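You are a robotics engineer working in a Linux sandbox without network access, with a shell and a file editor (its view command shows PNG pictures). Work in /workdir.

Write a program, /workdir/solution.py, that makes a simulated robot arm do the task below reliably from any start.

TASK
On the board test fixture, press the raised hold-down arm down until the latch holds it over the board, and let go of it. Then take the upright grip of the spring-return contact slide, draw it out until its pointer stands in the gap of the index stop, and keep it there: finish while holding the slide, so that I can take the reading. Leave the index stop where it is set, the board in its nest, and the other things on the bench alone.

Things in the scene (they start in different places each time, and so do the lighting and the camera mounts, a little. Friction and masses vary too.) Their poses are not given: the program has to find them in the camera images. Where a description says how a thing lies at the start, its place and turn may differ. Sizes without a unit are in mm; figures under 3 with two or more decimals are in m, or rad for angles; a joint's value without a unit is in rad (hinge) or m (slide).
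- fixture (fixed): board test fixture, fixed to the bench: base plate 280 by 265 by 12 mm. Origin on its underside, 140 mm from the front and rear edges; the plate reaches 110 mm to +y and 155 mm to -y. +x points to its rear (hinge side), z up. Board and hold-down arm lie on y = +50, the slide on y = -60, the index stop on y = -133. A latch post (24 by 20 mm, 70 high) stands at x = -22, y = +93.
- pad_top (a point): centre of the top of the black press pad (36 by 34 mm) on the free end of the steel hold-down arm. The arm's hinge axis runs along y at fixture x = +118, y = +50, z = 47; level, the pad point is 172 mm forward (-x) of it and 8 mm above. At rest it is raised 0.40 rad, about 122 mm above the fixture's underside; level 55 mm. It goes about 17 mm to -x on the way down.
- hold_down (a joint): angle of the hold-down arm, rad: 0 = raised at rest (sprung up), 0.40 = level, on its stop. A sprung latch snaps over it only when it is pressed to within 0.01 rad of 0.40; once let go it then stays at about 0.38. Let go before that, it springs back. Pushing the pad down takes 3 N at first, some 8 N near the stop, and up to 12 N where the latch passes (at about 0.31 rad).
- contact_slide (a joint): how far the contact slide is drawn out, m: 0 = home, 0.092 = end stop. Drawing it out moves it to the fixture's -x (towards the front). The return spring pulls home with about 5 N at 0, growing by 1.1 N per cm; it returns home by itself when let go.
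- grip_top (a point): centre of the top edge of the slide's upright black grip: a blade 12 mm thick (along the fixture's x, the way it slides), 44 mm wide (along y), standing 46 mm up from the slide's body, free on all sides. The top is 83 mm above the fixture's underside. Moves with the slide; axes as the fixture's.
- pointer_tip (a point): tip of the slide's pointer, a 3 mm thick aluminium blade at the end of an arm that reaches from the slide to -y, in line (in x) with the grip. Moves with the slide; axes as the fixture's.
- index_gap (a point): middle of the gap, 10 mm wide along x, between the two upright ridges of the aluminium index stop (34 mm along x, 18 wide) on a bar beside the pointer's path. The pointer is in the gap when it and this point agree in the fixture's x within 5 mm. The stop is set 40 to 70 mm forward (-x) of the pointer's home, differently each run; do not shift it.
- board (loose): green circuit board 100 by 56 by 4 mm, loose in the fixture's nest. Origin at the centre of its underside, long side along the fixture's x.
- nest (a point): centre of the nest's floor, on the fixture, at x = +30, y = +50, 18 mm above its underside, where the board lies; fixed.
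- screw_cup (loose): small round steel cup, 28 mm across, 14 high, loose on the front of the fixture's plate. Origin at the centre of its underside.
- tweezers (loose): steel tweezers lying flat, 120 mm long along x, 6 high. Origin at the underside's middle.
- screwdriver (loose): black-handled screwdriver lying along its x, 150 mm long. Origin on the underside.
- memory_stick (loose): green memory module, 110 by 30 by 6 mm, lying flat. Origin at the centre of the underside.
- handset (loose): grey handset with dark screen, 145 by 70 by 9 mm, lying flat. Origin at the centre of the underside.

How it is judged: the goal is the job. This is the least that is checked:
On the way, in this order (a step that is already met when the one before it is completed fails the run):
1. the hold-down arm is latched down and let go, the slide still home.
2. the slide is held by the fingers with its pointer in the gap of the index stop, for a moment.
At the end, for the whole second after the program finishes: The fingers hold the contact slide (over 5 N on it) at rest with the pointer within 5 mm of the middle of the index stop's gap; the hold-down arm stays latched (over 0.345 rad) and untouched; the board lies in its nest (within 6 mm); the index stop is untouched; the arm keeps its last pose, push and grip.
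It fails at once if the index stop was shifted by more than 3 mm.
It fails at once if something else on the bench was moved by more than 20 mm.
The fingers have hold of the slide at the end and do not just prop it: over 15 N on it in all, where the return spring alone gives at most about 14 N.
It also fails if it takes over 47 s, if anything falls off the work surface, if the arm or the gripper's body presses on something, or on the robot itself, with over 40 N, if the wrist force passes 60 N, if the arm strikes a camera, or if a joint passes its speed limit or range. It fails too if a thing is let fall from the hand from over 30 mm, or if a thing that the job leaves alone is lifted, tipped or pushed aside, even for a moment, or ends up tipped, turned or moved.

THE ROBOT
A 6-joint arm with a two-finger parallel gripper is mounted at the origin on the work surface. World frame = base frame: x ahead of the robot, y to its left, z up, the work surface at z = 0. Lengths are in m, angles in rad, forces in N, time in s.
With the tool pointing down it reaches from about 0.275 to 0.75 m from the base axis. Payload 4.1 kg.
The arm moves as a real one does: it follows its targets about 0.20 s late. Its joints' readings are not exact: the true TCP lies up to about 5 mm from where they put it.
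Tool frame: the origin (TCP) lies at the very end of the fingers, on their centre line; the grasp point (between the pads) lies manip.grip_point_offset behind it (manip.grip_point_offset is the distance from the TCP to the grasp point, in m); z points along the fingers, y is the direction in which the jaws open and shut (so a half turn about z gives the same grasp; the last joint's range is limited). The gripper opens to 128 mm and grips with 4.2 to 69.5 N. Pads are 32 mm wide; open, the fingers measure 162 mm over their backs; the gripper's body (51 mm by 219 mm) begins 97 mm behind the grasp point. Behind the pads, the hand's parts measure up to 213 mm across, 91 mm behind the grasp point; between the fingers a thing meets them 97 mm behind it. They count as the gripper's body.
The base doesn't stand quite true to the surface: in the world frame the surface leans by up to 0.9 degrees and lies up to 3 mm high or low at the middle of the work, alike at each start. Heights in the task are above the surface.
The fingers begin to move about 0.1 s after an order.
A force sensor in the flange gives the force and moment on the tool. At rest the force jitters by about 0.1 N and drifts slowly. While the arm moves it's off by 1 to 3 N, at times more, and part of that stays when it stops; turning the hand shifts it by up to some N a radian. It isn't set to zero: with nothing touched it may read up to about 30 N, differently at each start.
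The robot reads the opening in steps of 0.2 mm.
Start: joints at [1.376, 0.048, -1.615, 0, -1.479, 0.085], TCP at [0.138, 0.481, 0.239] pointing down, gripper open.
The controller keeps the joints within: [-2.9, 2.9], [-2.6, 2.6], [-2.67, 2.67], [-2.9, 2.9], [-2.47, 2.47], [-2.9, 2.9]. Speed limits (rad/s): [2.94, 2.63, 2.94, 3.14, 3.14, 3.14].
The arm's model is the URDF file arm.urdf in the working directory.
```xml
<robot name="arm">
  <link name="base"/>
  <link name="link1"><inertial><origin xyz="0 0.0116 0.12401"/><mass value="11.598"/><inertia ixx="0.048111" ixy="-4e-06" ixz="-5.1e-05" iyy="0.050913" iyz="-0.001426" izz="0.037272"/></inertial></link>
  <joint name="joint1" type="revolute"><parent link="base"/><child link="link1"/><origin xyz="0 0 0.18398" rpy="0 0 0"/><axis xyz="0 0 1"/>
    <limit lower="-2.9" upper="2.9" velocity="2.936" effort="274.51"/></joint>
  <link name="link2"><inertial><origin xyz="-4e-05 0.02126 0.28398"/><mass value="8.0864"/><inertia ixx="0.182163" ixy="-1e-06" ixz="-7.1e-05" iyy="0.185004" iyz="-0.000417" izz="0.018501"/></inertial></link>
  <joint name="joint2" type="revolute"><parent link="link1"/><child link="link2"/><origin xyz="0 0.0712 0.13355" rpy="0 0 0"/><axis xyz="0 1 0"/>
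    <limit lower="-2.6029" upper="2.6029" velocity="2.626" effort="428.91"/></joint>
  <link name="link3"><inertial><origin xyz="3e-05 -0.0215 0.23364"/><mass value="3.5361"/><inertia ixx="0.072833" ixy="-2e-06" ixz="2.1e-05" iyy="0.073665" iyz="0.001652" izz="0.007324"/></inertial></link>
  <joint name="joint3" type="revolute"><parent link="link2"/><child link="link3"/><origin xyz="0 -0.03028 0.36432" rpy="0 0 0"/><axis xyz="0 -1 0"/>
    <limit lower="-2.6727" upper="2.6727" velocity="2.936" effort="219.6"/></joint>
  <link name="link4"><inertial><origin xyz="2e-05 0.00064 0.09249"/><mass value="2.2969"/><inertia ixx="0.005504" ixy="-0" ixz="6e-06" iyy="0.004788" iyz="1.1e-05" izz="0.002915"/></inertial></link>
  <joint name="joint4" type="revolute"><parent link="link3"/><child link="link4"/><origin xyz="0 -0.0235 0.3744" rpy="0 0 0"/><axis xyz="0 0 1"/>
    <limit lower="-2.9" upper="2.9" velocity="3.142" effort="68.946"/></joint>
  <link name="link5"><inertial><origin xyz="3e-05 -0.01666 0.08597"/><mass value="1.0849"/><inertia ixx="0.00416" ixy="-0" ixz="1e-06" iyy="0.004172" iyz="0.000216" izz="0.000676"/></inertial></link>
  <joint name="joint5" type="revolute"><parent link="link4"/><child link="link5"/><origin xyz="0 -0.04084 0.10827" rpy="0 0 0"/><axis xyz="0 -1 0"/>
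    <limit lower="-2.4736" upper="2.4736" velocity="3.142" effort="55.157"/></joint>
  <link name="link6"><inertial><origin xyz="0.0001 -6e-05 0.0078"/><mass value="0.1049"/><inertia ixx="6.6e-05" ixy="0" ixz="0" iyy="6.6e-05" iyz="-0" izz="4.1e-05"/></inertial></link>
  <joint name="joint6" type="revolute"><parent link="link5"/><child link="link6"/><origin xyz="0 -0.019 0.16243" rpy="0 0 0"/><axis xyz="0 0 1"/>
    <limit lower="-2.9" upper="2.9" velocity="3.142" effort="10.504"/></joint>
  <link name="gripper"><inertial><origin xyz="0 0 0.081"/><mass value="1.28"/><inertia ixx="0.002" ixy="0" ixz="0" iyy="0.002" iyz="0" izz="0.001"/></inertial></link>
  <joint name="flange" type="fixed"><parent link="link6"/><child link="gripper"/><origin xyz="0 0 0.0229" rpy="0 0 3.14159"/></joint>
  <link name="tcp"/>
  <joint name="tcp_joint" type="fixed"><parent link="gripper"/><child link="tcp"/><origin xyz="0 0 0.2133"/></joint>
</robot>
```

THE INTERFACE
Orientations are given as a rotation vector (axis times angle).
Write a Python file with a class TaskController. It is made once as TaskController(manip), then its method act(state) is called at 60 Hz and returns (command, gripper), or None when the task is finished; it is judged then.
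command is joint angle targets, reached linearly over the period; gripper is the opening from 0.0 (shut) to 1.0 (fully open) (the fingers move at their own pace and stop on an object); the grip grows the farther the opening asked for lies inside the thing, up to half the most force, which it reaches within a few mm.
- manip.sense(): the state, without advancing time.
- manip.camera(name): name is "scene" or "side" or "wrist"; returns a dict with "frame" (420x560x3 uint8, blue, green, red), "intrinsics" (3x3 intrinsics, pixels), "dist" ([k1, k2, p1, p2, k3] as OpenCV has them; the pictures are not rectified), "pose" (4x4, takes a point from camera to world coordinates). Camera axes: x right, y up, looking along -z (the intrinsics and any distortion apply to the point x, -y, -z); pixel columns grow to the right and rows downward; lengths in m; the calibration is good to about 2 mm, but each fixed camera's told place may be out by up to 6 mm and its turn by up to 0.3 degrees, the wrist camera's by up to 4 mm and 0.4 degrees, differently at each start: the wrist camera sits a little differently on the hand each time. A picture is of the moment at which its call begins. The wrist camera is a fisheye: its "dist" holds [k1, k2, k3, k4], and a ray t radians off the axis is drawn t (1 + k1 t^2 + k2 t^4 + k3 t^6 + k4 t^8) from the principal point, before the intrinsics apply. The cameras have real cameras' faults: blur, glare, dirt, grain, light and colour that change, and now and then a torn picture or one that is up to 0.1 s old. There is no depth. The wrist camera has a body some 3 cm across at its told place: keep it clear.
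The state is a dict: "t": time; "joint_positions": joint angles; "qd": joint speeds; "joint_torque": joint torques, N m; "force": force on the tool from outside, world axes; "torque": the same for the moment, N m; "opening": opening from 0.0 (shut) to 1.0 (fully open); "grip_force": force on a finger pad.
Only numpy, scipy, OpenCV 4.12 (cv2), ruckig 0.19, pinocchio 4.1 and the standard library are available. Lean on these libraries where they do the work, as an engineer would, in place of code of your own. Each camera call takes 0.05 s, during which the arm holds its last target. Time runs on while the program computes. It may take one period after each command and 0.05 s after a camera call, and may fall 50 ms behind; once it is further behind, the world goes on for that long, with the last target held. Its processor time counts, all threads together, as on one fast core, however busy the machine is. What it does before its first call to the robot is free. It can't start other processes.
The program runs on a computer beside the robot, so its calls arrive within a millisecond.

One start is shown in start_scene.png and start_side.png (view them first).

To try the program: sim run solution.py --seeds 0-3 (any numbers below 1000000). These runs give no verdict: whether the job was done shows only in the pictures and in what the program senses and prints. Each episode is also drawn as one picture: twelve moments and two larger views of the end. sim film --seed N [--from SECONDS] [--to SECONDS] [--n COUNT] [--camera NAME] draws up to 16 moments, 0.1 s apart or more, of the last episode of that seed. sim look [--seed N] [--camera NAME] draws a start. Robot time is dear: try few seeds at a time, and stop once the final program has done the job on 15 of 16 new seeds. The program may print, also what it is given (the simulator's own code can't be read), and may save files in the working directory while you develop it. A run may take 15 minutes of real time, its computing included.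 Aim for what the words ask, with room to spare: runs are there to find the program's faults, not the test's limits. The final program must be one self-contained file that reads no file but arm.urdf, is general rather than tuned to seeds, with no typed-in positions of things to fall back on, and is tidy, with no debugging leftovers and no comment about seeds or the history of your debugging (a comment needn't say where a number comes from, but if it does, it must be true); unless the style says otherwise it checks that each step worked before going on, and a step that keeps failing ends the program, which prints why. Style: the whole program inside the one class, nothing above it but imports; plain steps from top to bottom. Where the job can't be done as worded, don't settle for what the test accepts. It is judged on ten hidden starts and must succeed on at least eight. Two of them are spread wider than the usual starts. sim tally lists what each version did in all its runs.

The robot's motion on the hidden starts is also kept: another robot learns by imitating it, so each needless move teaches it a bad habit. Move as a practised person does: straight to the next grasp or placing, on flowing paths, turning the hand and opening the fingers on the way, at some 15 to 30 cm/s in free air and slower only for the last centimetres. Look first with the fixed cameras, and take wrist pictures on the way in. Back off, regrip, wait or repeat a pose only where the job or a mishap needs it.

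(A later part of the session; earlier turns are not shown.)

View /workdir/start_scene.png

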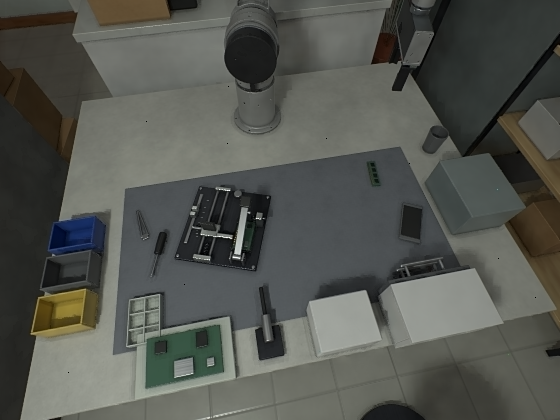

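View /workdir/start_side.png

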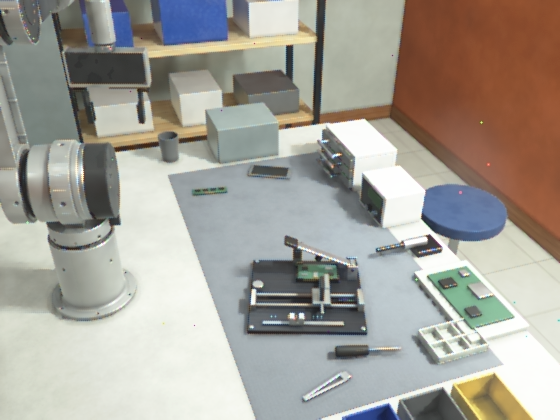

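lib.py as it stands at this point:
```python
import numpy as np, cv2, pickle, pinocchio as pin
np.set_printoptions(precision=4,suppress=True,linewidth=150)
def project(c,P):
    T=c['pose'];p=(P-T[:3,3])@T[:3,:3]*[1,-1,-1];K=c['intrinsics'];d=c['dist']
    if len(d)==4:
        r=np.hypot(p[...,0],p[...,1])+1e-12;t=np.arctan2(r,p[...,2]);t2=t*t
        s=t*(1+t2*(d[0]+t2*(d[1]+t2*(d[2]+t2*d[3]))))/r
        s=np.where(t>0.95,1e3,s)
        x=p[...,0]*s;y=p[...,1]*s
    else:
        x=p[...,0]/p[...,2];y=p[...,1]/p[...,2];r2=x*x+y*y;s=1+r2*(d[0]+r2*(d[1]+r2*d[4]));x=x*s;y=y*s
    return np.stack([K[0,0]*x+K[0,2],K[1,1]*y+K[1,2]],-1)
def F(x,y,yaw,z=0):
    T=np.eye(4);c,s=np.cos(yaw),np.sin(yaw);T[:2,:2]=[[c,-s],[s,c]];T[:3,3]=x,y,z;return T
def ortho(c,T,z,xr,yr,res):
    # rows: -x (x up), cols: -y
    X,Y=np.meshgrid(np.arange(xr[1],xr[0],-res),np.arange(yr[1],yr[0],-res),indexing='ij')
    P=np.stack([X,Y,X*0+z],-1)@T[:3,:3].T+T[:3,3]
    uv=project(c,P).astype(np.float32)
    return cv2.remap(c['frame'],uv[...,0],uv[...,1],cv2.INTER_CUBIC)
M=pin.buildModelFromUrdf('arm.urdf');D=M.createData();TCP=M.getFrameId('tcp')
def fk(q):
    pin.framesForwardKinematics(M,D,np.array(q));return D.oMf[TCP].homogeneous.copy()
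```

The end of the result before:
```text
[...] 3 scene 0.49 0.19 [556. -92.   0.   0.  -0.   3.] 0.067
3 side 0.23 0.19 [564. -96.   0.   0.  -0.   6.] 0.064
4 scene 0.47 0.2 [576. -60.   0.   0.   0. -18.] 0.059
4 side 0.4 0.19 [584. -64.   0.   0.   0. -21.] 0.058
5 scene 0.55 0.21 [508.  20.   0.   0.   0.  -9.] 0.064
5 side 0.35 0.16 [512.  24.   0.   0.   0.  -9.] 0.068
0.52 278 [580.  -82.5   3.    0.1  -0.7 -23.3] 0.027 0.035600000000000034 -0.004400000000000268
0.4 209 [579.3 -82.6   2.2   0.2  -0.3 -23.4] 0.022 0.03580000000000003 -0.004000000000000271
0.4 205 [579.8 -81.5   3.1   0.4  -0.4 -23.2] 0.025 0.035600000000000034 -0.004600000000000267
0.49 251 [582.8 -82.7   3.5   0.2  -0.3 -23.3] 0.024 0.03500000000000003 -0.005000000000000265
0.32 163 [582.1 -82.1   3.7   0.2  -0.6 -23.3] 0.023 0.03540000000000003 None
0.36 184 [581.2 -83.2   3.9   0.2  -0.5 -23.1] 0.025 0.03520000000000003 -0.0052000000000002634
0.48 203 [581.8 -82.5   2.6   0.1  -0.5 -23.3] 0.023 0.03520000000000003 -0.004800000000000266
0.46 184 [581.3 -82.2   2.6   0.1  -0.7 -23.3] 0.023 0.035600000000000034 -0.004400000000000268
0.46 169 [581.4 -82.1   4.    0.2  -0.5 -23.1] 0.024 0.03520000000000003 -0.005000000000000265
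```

```bash
cd /workdir; cat > hook.py <<'E'

import pickle as _pk
_Base=TaskController
class _M:
    def __init__(s,m,o): s.m=m;s.o=o
    def camera(s,n):
        c=s.m.camera(n);s.o._pics.append((s.o.state['t'],n,c,None if s.o.fixture is None else s.o.fixture.homogeneous));return c
    def __getattr__(s,k): return getattr(s.m,k)
def _s(p): return None if p is None else np.r_[p.translation*1000,np.degrees(pin.rpy.matrixToRpy(p.rotation))].round(1).tolist()
class TaskController(_Base):
    def __init__(s,m):
        s._log=[];s._pics=[];super().__init__(_M(m,s))
    def act(s,st):
        r=super().act(st)
        s._log.append((st,r,None if s.point is None else s.point.copy(),None if s.frame is None else s.frame.homogeneous))
        if r is None:
            tag='%05d'%(int(abs(s._log[0][0]['force'].sum())*1e4)%100000)
            _pk.dump((s._log,s._pics),open(f'data/run_{tag}.pkl','wb'));print('tag',tag)
        return r
    def sight_fixture(s,p):
        r=super().sight_fixture(p);print('%.2f sight'%s.state['t'],_s(r),'at',(s.point*1000).round());return r
    def read_pointer(s,*a):
        r=super().read_pointer(*a);print('   pointer',None if r is None else np.round(np.array(r)*1000,1));return r
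E
cat > plot.py <<'E'
from lib import *
import sys
def panel(t,Y,name,W=1500,H=220):
    im=np.full((H,W,3),255,np.uint8);lo,hi=Y.min(),Y.max()+1e-9
    X=lambda t:(40+(W-50)*t/T);Z=lambda y:H-10-(H-25)*(y-lo)/(hi-lo)
    for k in np.arange(0,T,.5): cv2.line(im,(int(X(k)),0),(int(X(k)),H),(225,)*3);cv2.putText(im,f'{k}',(int(X(k)),H-2),0,.35,(0,0,0))
    for v in np.linspace(lo,hi,5): cv2.line(im,(40,int(Z(v))),(W,int(Z(v))),(225,)*3);cv2.putText(im,f'{v:.1f}',(0,int(Z(v))),0,.35,(0,0,0))
    for y,c in zip(Y.T,[(0,0,255),(0,160,0),(255,0,0),(0,0,0),(200,0,200),(0,160,200)]): cv2.polylines(im,[np.int32(np.c_[X(t),Z(y)])],False,c,1,cv2.LINE_AA)
    cv2.putText(im,name,(50,12),0,.5,(0,0,0));return im
out=[]
for tag in sys.argv[1:]:
    log,pics=pickle.load(open(f'data/run_{tag}.pkl','rb'));t=np.array([l[0]['t'] for l in log]);T=t[-1];Fx=log[-1][3]
    P=np.array([(np.linalg.inv(Fx)@fk(l[0]['joint_positions']))[:3,3] for l in log])*1000
    f=np.array([l[0]['force'] for l in log]);f=(f-f[0])@Fx[:3,:3]
    V=np.array([np.linalg.norm((pin.computeFrameJacobian(M,D,l[0]['joint_positions'],TCP)@l[0]['qd'])[:3]) for l in log])*1000
    out+=[panel(t,np.c_[np.clip(P,-100,200),[l[0]['opening']*128 for l in log]],tag+' pos,opening'),panel(t,np.c_[f,[l[0]['grip_force'] for l in log]],'force, grip'),panel(t,V[:,None],'speed',H=150)]
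cv2.imwrite('m.png',np.vstack(out))
E
cat solution.py hook.py > dev.py; sim run dev.py --seeds 0-1 | tee out.txt; python3 plot.py $(awk '/tag/{print $2}' out.txt)
```

View /workdir/m.png

```text
seed 0: ran (11.42 s)
  peaks (forces smoothed over 0.04 s; joint_speed as a share of its limit): {'wrist_N': 30.58, 'joint_speed': 0.54}
  printed:
    2.17 sight None at [-119.   89.  232.]
    2.30 sight [583.1, -82.2, 4.2, -0.0, -0.1, -23.3] at [-86.  72. 220.]
    2.45 sight [583.1, -82.0, 5.7, 0.1, -0.2, -23.2] at [-58.  59. 201.]
    2.60 sight [583.6, -82.5, 4.2, 0.0, -0.1, -23.4] at [-44.  52. 177.]
    2.77 sight [583.8, -83.3, 2.4, 0.3, -0.1, -23.5] at [-41.  50. 155.]
    6.03 sight [582.2, -83.0, 3.6, -0.2, -0.3, -23.4] at [  1. -21. 129.]
    6.17 sight [582.0, -82.9, 3.5, -0.1, -0.3, -23.4] at [ 20. -43. 126.]
    6.32 sight [581.9, -82.8, 2.5, -0.1, -0.4, -23.5] at [ 33. -58. 106.]
    7.88 sight [580.9, -82.0, 2.4, -0.0, -0.8, -23.3] at [ 34. -60.  58.]
       pointer -40.0
    9.02 sight [581.2, -82.1, 3.1, -0.0, -0.4, -23.0] at [ -6. -60.  58.]
       pointer -3.4
    9.72 sight [581.2, -82.2, 3.0, -0.1, -0.3, -23.1] at [ -9. -60.  58.]
       pointer 0.0
    tag 27139
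seed 1: ran (10.97 s)
  peaks (forces smoothed over 0.04 s; joint_speed as a share of its limit): {'wrist_N': 31.62, 'joint_speed': 0.47}
  printed:
    1.75 sight None at [-75. 126. 236.]
    1.88 sight None at [-60.  93. 223.]
    2.03 sight None at [-48.  66. 202.]
    2.18 sight [575.9, 85.7, 1.7, 0.1, -0.1, 21.1] at [-42.  53. 178.]
    2.35 sight [575.3, 86.0, 1.8, 0.1, -0.3, 21.3] at [-41.  50. 155.]
    5.40 sight [580.1, 83.1, 4.1, 0.5, 0.1, 21.9] at [  1. -21. 130.]
    5.53 sight [573.8, 84.5, 4.1, -0.4, -0.2, 21.7] at [ 20. -43. 127.]
    5.68 sight [573.5, 84.4, 4.4, -0.4, -0.3, 21.7] at [ 33. -58. 105.]
    7.25 sight [572.9, 84.4, 3.2, 0.2, -0.6, 21.7] at [ 34. -60.  58.]
       pointer -56.2
    8.53 sight [572.3, 84.2, 2.5, 0.1, -0.2, 21.9] at [-22. -60.  58.]
       pointer -5.6
    9.27 sight [572.2, 84.1, 2.1, 0.0, -0.0, 21.8] at [-28. -60.  58.]
       pointer -0.2
    tag 20197
seed 0 drawn, picture: /workdir/pics/film_9_0.png
seed 1 drawn, picture: /workdir/pics/film_9_1.png
2 run
```

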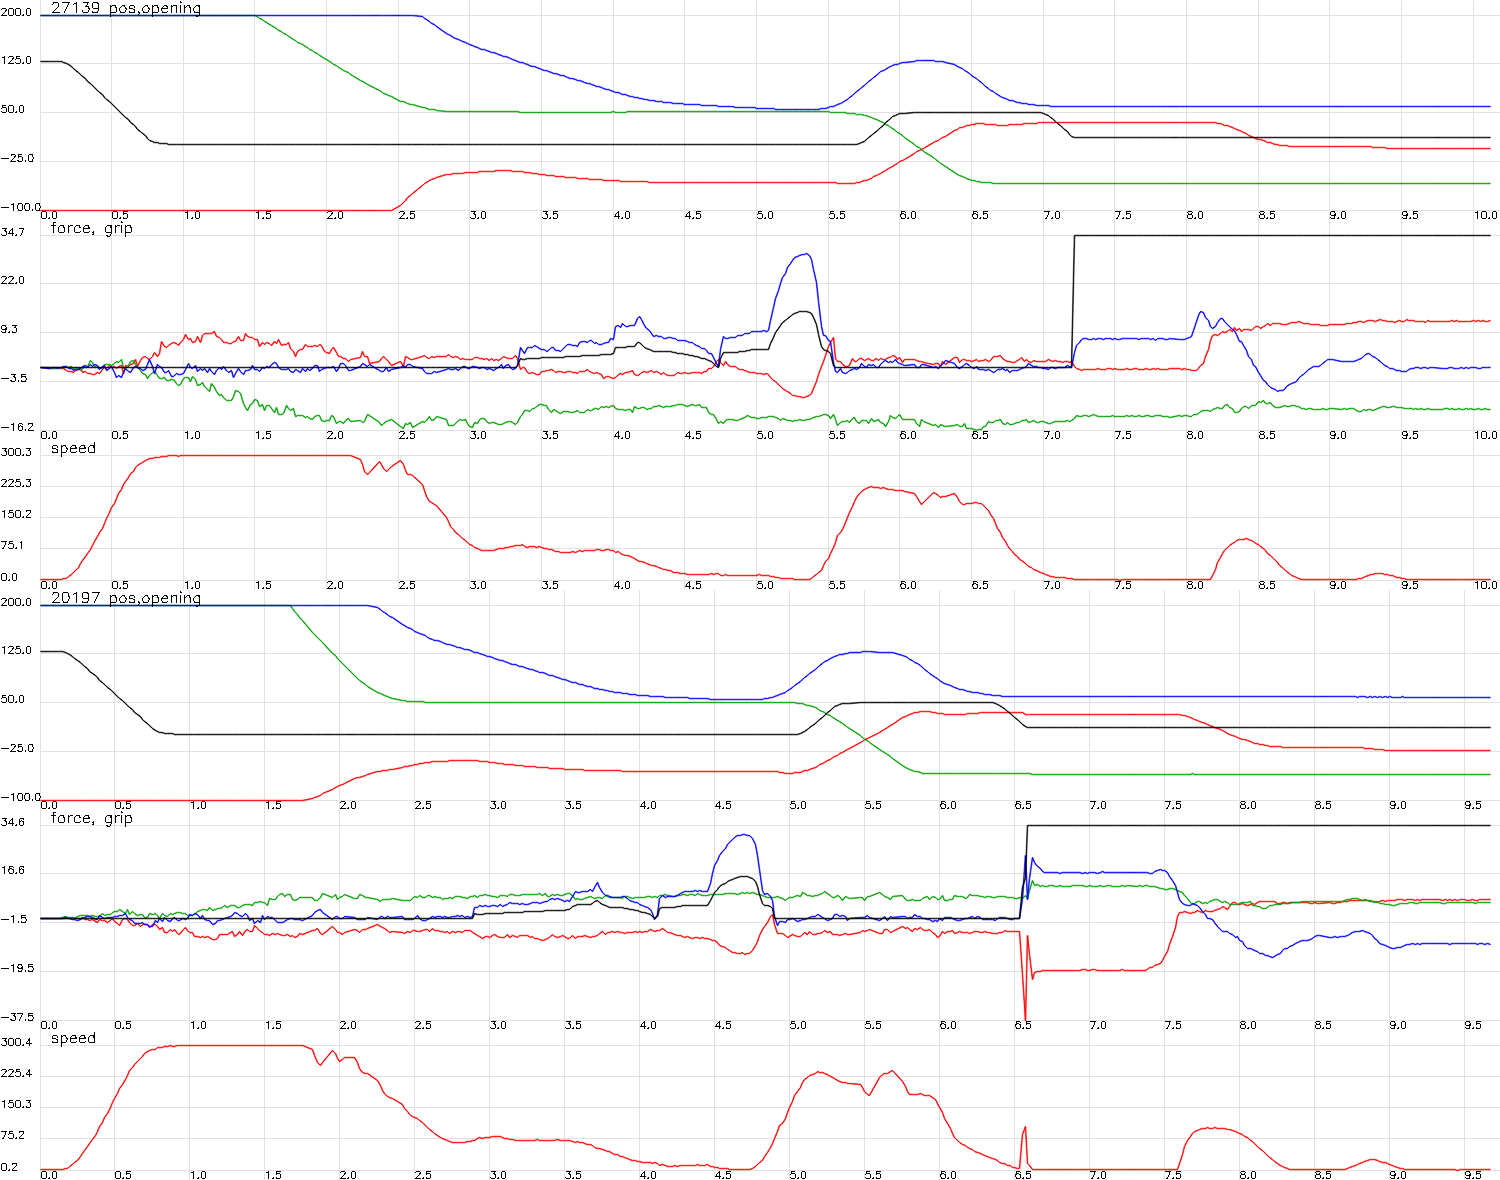

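View /workdir/pics/film_9_1.png

```bash
cd /workdir; cat > wp.py <<'E'
from lib import *
import sys
log,pics=pickle.load(open(f'data/run_{sys.argv[1]}.pkl','rb'))
I=[cv2.putText(p[2]['frame'].copy(),'%.2f'%p[0],(5,410),0,.7,(0,255,255)) for p in pics if p[1]=='wrist']
while len(I)%4: I.append(I[0]*0)
cv2.imwrite('w.png',np.vstack([np.hstack(I[i:i+4]) for i in range(0,len(I),4)]))
E
python3 wp.py 20197; python3 -c "
from lib import *
for tag in ('27139','20197'):
  log,_=pickle.load(open(f'data/run_{tag}.pkl','rb'))
  for st,r,p,Fx in log[230::7]:
    print('%.2f'%st['t'],(p*1000).round(1),((np.linalg.inv(Fx)@fk(st['joint_positions']))[:3,3]*1000).round(1),((st['force']-log[165][0]['force'])@Fx[:3,:3]).round(1),round(st['opening']*128,1),round(st['grip_force'],1))
"
```

View /workdir/w.png

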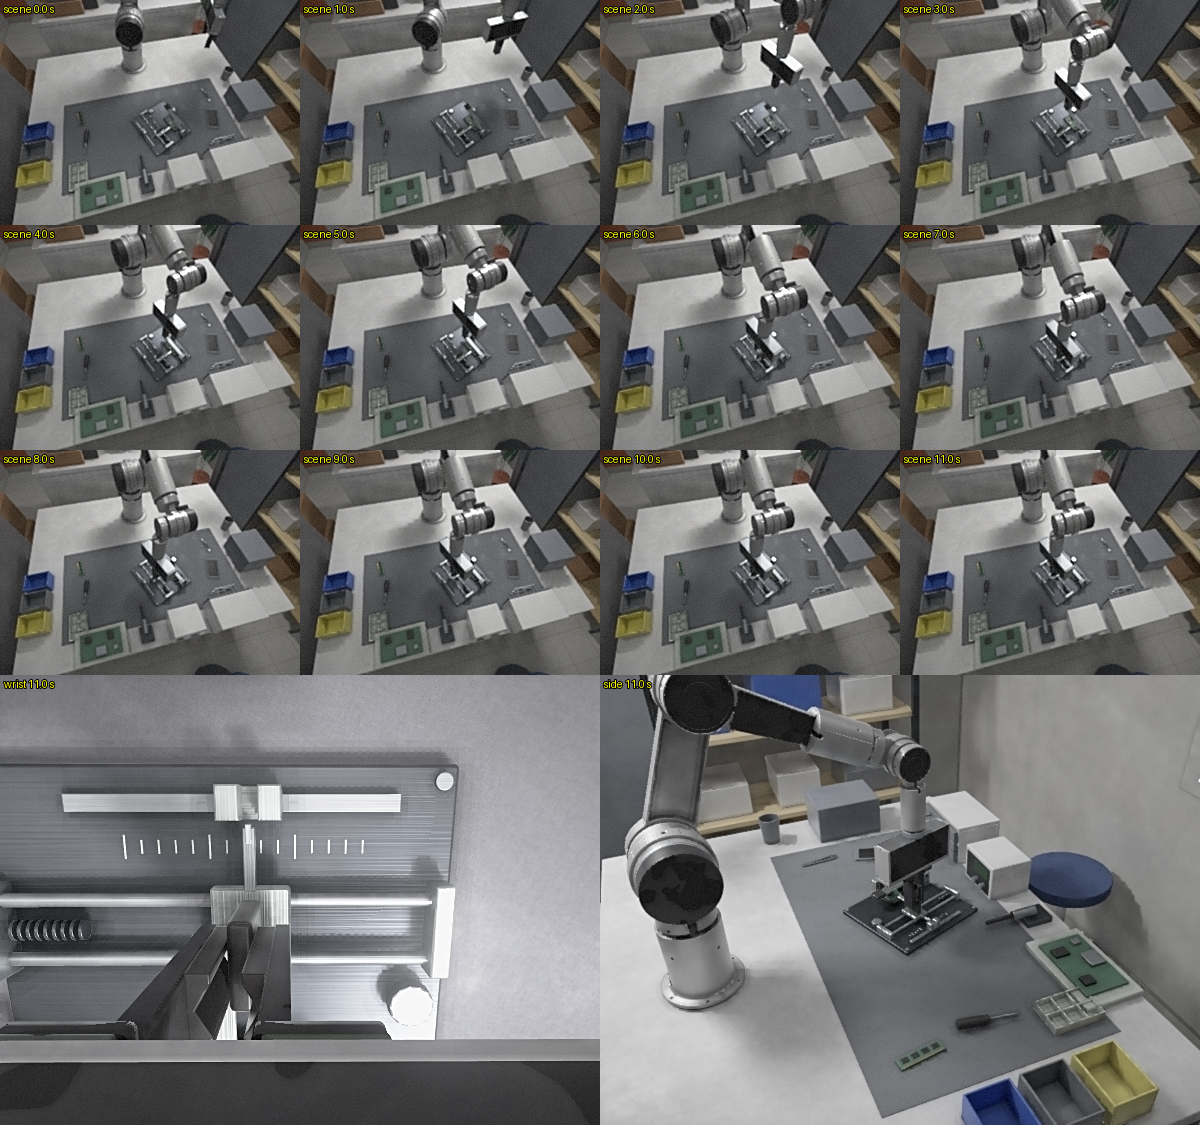

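```text
4.13 [-58.4  50.   63.9] [-57.5  50.1  73.2] [-3.4  2.7 10.8] 1.0 5.6
4.25 [-58.6  50.   61.6] [-58.2  50.1  68.1] [-3.6  3.8  9.6] 1.0 4.7
4.37 [-58.7  50.   60.1] [-58.5  50.2  64.5] [-4.4  4.4  7.4] 1.0 4.3
4.48 [-58.8  50.   58.7] [-58.7  50.2  62.2] [-4.2  4.7  6.9] 1.0 3.7
4.60 [-58.9  50.   57.3] [-58.8  50.2  60.6] [-3.9  4.8  5.4] 1.0 2.8
4.72 [-59.   50.   55.9] [-58.8  50.1  59. ] [-1.1  0.8  0.9] 1.0 0.4
4.83 [-59.   50.   54.5] [-58.9  50.1  57.5] [-2.3  0.8  7.7] 1.0 4.1
4.95 [-59.   50.   53.1] [-58.9  50.1  56.3] [-3.9  1.7  8.8] 1.0 4.6
5.07 [-59.   50.   51.7] [-58.9  50.1  55. ] [-4.1  1.5  9.2] 1.0 4.9
5.18 [-59.  50.  51.] [-58.9  50.1  54.1] [-8.   1.2 23.3] 1.0 11.8
5.30 [-59.   50.   54.8] [-58.9  50.1  53.8] [-10.3   1.   29.1] 0.8 14.7
5.42 [-58.9  49.9  67.5] [-58.9  50.1  54.1] [-6.4  1.8 21.9] 1.0 11.4
5.53 [-57.3  47.9  88.9] [-58.9  50.   58.7] [5.4 2.4 1.1] 1.0 0.7
5.65 [-49.   38.1 110.5] [-61.1  48.1  72.2] [-2.   0.2 -0.9] 1.0 0.0
5.77 [-34.3  20.7 121.9] [-55.2  44.2  94.2] [-0.5  0.7 -0.2] 8.2 0.0
5.88 [-18.1   1.6 127.2] [-42.6  33.3 113.7] [-0.4 -0.2  1.5] 30.7 0.0
6.00 [ -1.6 -17.9 129.2] [-27.5  16.4 124.6] [0.  2.1 0.9] 47.9 0.0
6.17 [ 21.9 -45.7 125.3] [ -5.5  -9.6 129.4] [-1.1  0.3  0.7] 50.0 0.0
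6.38 [ 33.7 -59.6  91.8] [ 22.4 -42.7 123.1] [ 0.1 -0.8  1. ] 50.0 0.0
6.50 [ 34.  -60.   76.2] [ 31.4 -54.2 107.5] [-1.1 -1.5 -0.2] 50.0 0.0
6.62 [ 34.  -60.   65.5] [ 31.7 -58.2  86.9] [-1.   0.4 -0.7] 50.0 0.0
6.73 [ 34.  -60.   59.5] [ 30.5 -59.1  71.8] [-0.8 -0.3 -0.8] 50.0 0.0
6.85 [ 34. -60.  58.] [ 32.3 -59.   64.4] [-0.1  0.6 -0.3] 50.0 0.0
6.97 [ 34. -60.  58.] [ 33.9 -59.2  61.1] [-0.9  0.  -0.1] 50.0 0.0
7.08 [ 34. -60.  58.] [ 34.4 -59.5  59.7] [-0.7  0.3 -0.4] 36.9 0.0
7.20 [ 34. -60.  58.] [ 34.5 -59.7  59.2] [-1.   0.6 -0.2] 13.4 0.0
7.32 [ 34. -60.  58.] [ 34.5 -59.7  59.2] [-3.   1.8  7.3] 11.9 34.7
7.43 [ 34. -60.  58.] [ 34.5 -59.7  59.1] [-3.   1.8  7.4] 11.9 34.7
7.55 [ 34. -60.  58.] [ 34.5 -59.7  59.2] [-3.1  1.8  7.5] 11.9 34.7
7.67 [ 34. -60.  58.] [ 34.5 -59.7  59.2] [-3.   1.9  7.1] 11.9 34.7
7.78 [ 34. -60.  58.] [ 34.5 -59.7  59.2] [-2.9  1.9  7. ] 11.9 34.7
7.95 [ 33.5 -60.   58. ] [ 34.5 -59.7  59.2] [-2.9  2.   7.3] 11.9 34.7
8.07 [ 27.7 -60.   58. ] [ 34.5 -59.7  59.1] [-3.3  2.2 12. ] 11.9 34.7
8.18 [ 16.5 -60.   58. ] [ 34.3 -59.7  59.2] [ 5.8  3.6 10.1] 11.9 34.7
8.30 [  5.1 -60.   58. ] [ 27.9 -59.7  59.2] [ 7.4  4.2 10.5] 11.9 34.7
8.42 [ -2.8 -60.   58. ] [ 16.9 -59.8  59.2] [7.3 4.2 4.2] 11.9 34.7
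8.53 [ -5.9 -60.   58. ] [  6.5 -59.8  59.2] [ 8.1  5.9 -3.5] 11.9 34.7
8.65 [ -6. -60.  58.] [ -0.  -59.8  59.2] [ 8.9  4.  -6.1] 11.9 34.7
8.77 [ -6. -60.  58.] [ -2.2 -59.8  59.2] [ 9.3  4.3 -3.7] 11.9 34.7
8.88 [ -6. -60.  58.] [ -2.4 -59.8  59.2] [8.8 3.7 0. ] 11.9 34.7
9.00 [ -6. -60.  58.] [ -2.4 -59.8  59.2] [8.6 3.7 1.9] 11.9 34.7
9.17 [ -8.3 -60.   58. ] [ -2.4 -59.8  59.2] [9.1 3.7 1.6] 11.9 34.7
9.28 [ -9.4 -60.   58. ] [ -3.1 -59.8  59.2] [9.6 3.4 3.3] 11.9 34.7
9.40 [ -9.4 -60.   58. ] [ -4.8 -59.8  59.1] [9.4 4.1 0.2] 11.9 34.7
9.52 [ -9.4 -60.   58. ] [ -5.7 -59.8  59.2] [ 9.6  3.8 -1.1] 11.9 34.7
9.63 [ -9.4 -60.   58. ] [ -5.8 -59.8  59.2] [ 9.5  3.8 -0.3] 11.9 34.7
9.80 [ -9.4 -60.   58. ] [ -5.8 -59.8  59.2] [ 9.5  3.8 -0.3] 11.9 34.7
9.92 [ -9.4 -60.   58. ] [ -5.8 -59.8  59.2] [ 9.5  3.6 -0.2] 11.9 34.7
10.03 [ -9.4 -60.   58. ] [ -5.8 -59.8  59.1] [ 9.6  3.7 -0.3] 11.9 34.7
4.13 [-58.8  50.   57.9] [-58.4  49.9  60.8] [2.3 0.8 3. ] 1.0 3.7
4.25 [-58.9  50.   56.5] [-58.5  50.   59.6] [0.5 0.7 4. ] 1.0 4.3
4.37 [-59.   50.   55.1] [-58.5  50.   58.4] [-0.4  1.   5.9] 1.0 4.9
4.48 [-59.   50.   53.7] [-58.6  50.   57.1] [-1.5  1.1 12.3] 1.0 8.3
4.60 [-59.   50.   54.4] [-58.5  49.9  56.5] [-5.2  1.5 23.8] 1.0 14.1
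4.72 [-59.   50.   61.6] [-58.5  49.9  56.4] [-6.2  2.  26.4] 1.0 15.5
4.83 [-58.6  49.5  78.4] [-58.6  50.   57.8] [3.9 0.6 4.6] 1.0 4.8
4.95 [-54.8  45.  101.7] [-60.6  50.   65.9] [ 1.  -0.5 -5.5] 1.0 0.0
5.07 [-42.9  30.9 118.9] [-59.8  48.   83.8] [ 0.2  0.5 -5.2] 1.8 0.0
5.18 [-27.1  12.3 126.5] [-50.3  40.  106.4] [ 1.2  0.8 -2.9] 20.6 0.0
5.30 [-10.7  -7.2 129.7] [-35.5  25.2 122.6] [ 0.8  0.  -2.9] 43.8 0.0
5.47 [ 13.  -35.1 128.7] [-15.5   1.2 129. ] [ 1.6 -0.1 -4.1] 49.8 0.0
5.63 [ 31.6 -57.1 111.5] [  5.2 -24.6 128.3] [ 2.7  0.5 -3.8] 50.0 0.0
5.80 [ 33.9 -59.8  84.4] [ 30.2 -51.8 117.2] [ 2.8 -1.2 -3.9] 50.0 0.0
5.92 [ 34.  -60.   70.9] [ 35.3 -58.9  97.8] [ 2.2  0.3 -4.8] 50.0 0.0
6.03 [ 34.  -60.   62.2] [ 31.5 -58.9  79.5] [ 1.3 -0.9 -3.9] 50.0 0.0
6.15 [ 34.  -60.   58.3] [ 31.5 -59.   69.5] [ 1.7  0.4 -4.8] 50.0 0.0
6.27 [ 34. -60.  58.] [ 34.  -59.6  64.1] [ 1.6  0.5 -4. ] 50.0 0.0
6.38 [ 34. -60.  58.] [ 34.6 -59.9  60.6] [ 1.3  0.3 -4.6] 47.5 0.0
6.50 [ 34. -60.  58.] [ 34.3 -59.9  59. ] [ 2.  -0.2 -4.4] 27.1 0.0
6.62 [ 34. -60.  58.] [ 31.4 -60.   58.7] [-15.7   6.2  18.3] 12.1 34.6
6.73 [ 34. -60.  58.] [ 31.3 -60.   58.7] [-12.6   4.4  12.6] 12.1 34.6
6.85 [ 34. -60.  58.] [ 31.4 -60.   58.8] [-12.4   4.3  12.6] 12.1 34.6
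6.97 [ 34. -60.  58.] [ 31.4 -60.   58.8] [-12.3   4.2  12.8] 12.1 34.6
7.08 [ 34. -60.  58.] [ 31.3 -60.   58.7] [-12.4   4.3  12.9] 12.1 34.6
7.20 [ 34. -60.  58.] [ 31.3 -60.   58.8] [-12.5   4.2  12.6] 12.1 34.6
7.37 [ 32. -60.  58.] [ 31.3 -60.   58.8] [-12.5   4.4  12.7] 12.1 34.6
7.48 [ 23.1 -60.   58. ] [ 31.3 -60.   58.8] [-8.8  3.6 13.4] 11.9 34.6
7.60 [ 11.5 -60.   58. ] [ 31.1 -60.   58.8] [9.  2.3 2.6] 11.9 34.5
7.72 [ -0.2 -60.   58. ] [ 23.  -60.   58.8] [ 9.6 -1.5  0.3] 11.9 34.5
7.83 [-11.5 -60.   58. ] [ 11.4 -60.   58.7] [ 9.8 -0.5 -6.1] 11.9 34.5
7.95 [-19.2 -60.   58. ] [ -0.2 -60.1  58.6] [ 12.7  -2.4 -10.2] 11.9 34.5
8.07 [-22.1 -60.   58. ] [-10.2 -60.1  58.6] [ 11.9  -1.5 -15.6] 11.9 34.5
8.18 [-22.2 -60.   58. ] [-16.5 -60.1  58.5] [ 13.   -3.7 -18.2] 11.9 34.5
8.30 [-22.2 -60.   58. ] [-18.7 -60.1  58.5] [ 12.6  -2.1 -15.6] 11.9 34.5
8.42 [-22.2 -60.   58. ] [-18.9 -60.1  58.5] [ 12.6  -1.6 -12.4] 11.9 34.5
8.53 [-22.2 -60.   58. ] [-18.9 -60.1  58.5] [ 12.4  -1.5 -10.7] 11.9 34.5
8.70 [-25.6 -60.   58. ] [-18.9 -60.1  58.5] [ 12.9  -1.1 -10.9] 11.9 34.5
8.82 [-27.8 -60.   58. ] [-20.  -60.1  58.5] [13.2 -0.9 -8.9] 11.9 34.5
8.93 [-27.8 -60.   58. ] [-22.6 -60.1  58.5] [ 13.   -2.1 -13.6] 11.9 34.5
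9.05 [-27.8 -60.   58. ] [-24.3 -60.1  58.4] [ 13.8  -2.4 -15.2] 11.9 34.5
9.17 [-27.8 -60.   58. ] [-24.5 -60.1  58.5] [ 13.3  -2.  -13.8] 11.9 34.5
9.33 [-27.8 -60.   58. ] [-24.5 -60.1  58.5] [ 13.6  -1.9 -13.7] 11.9 34.5
9.45 [-27.8 -60.   58. ] [-24.5 -60.1  58.4] [ 13.5  -2.  -13.6] 11.9 34.5
9.57 [-27.8 -60.   58. ] [-24.5 -60.1  58.4] [ 13.6  -2.1 -13.7] 11.9 34.5
```

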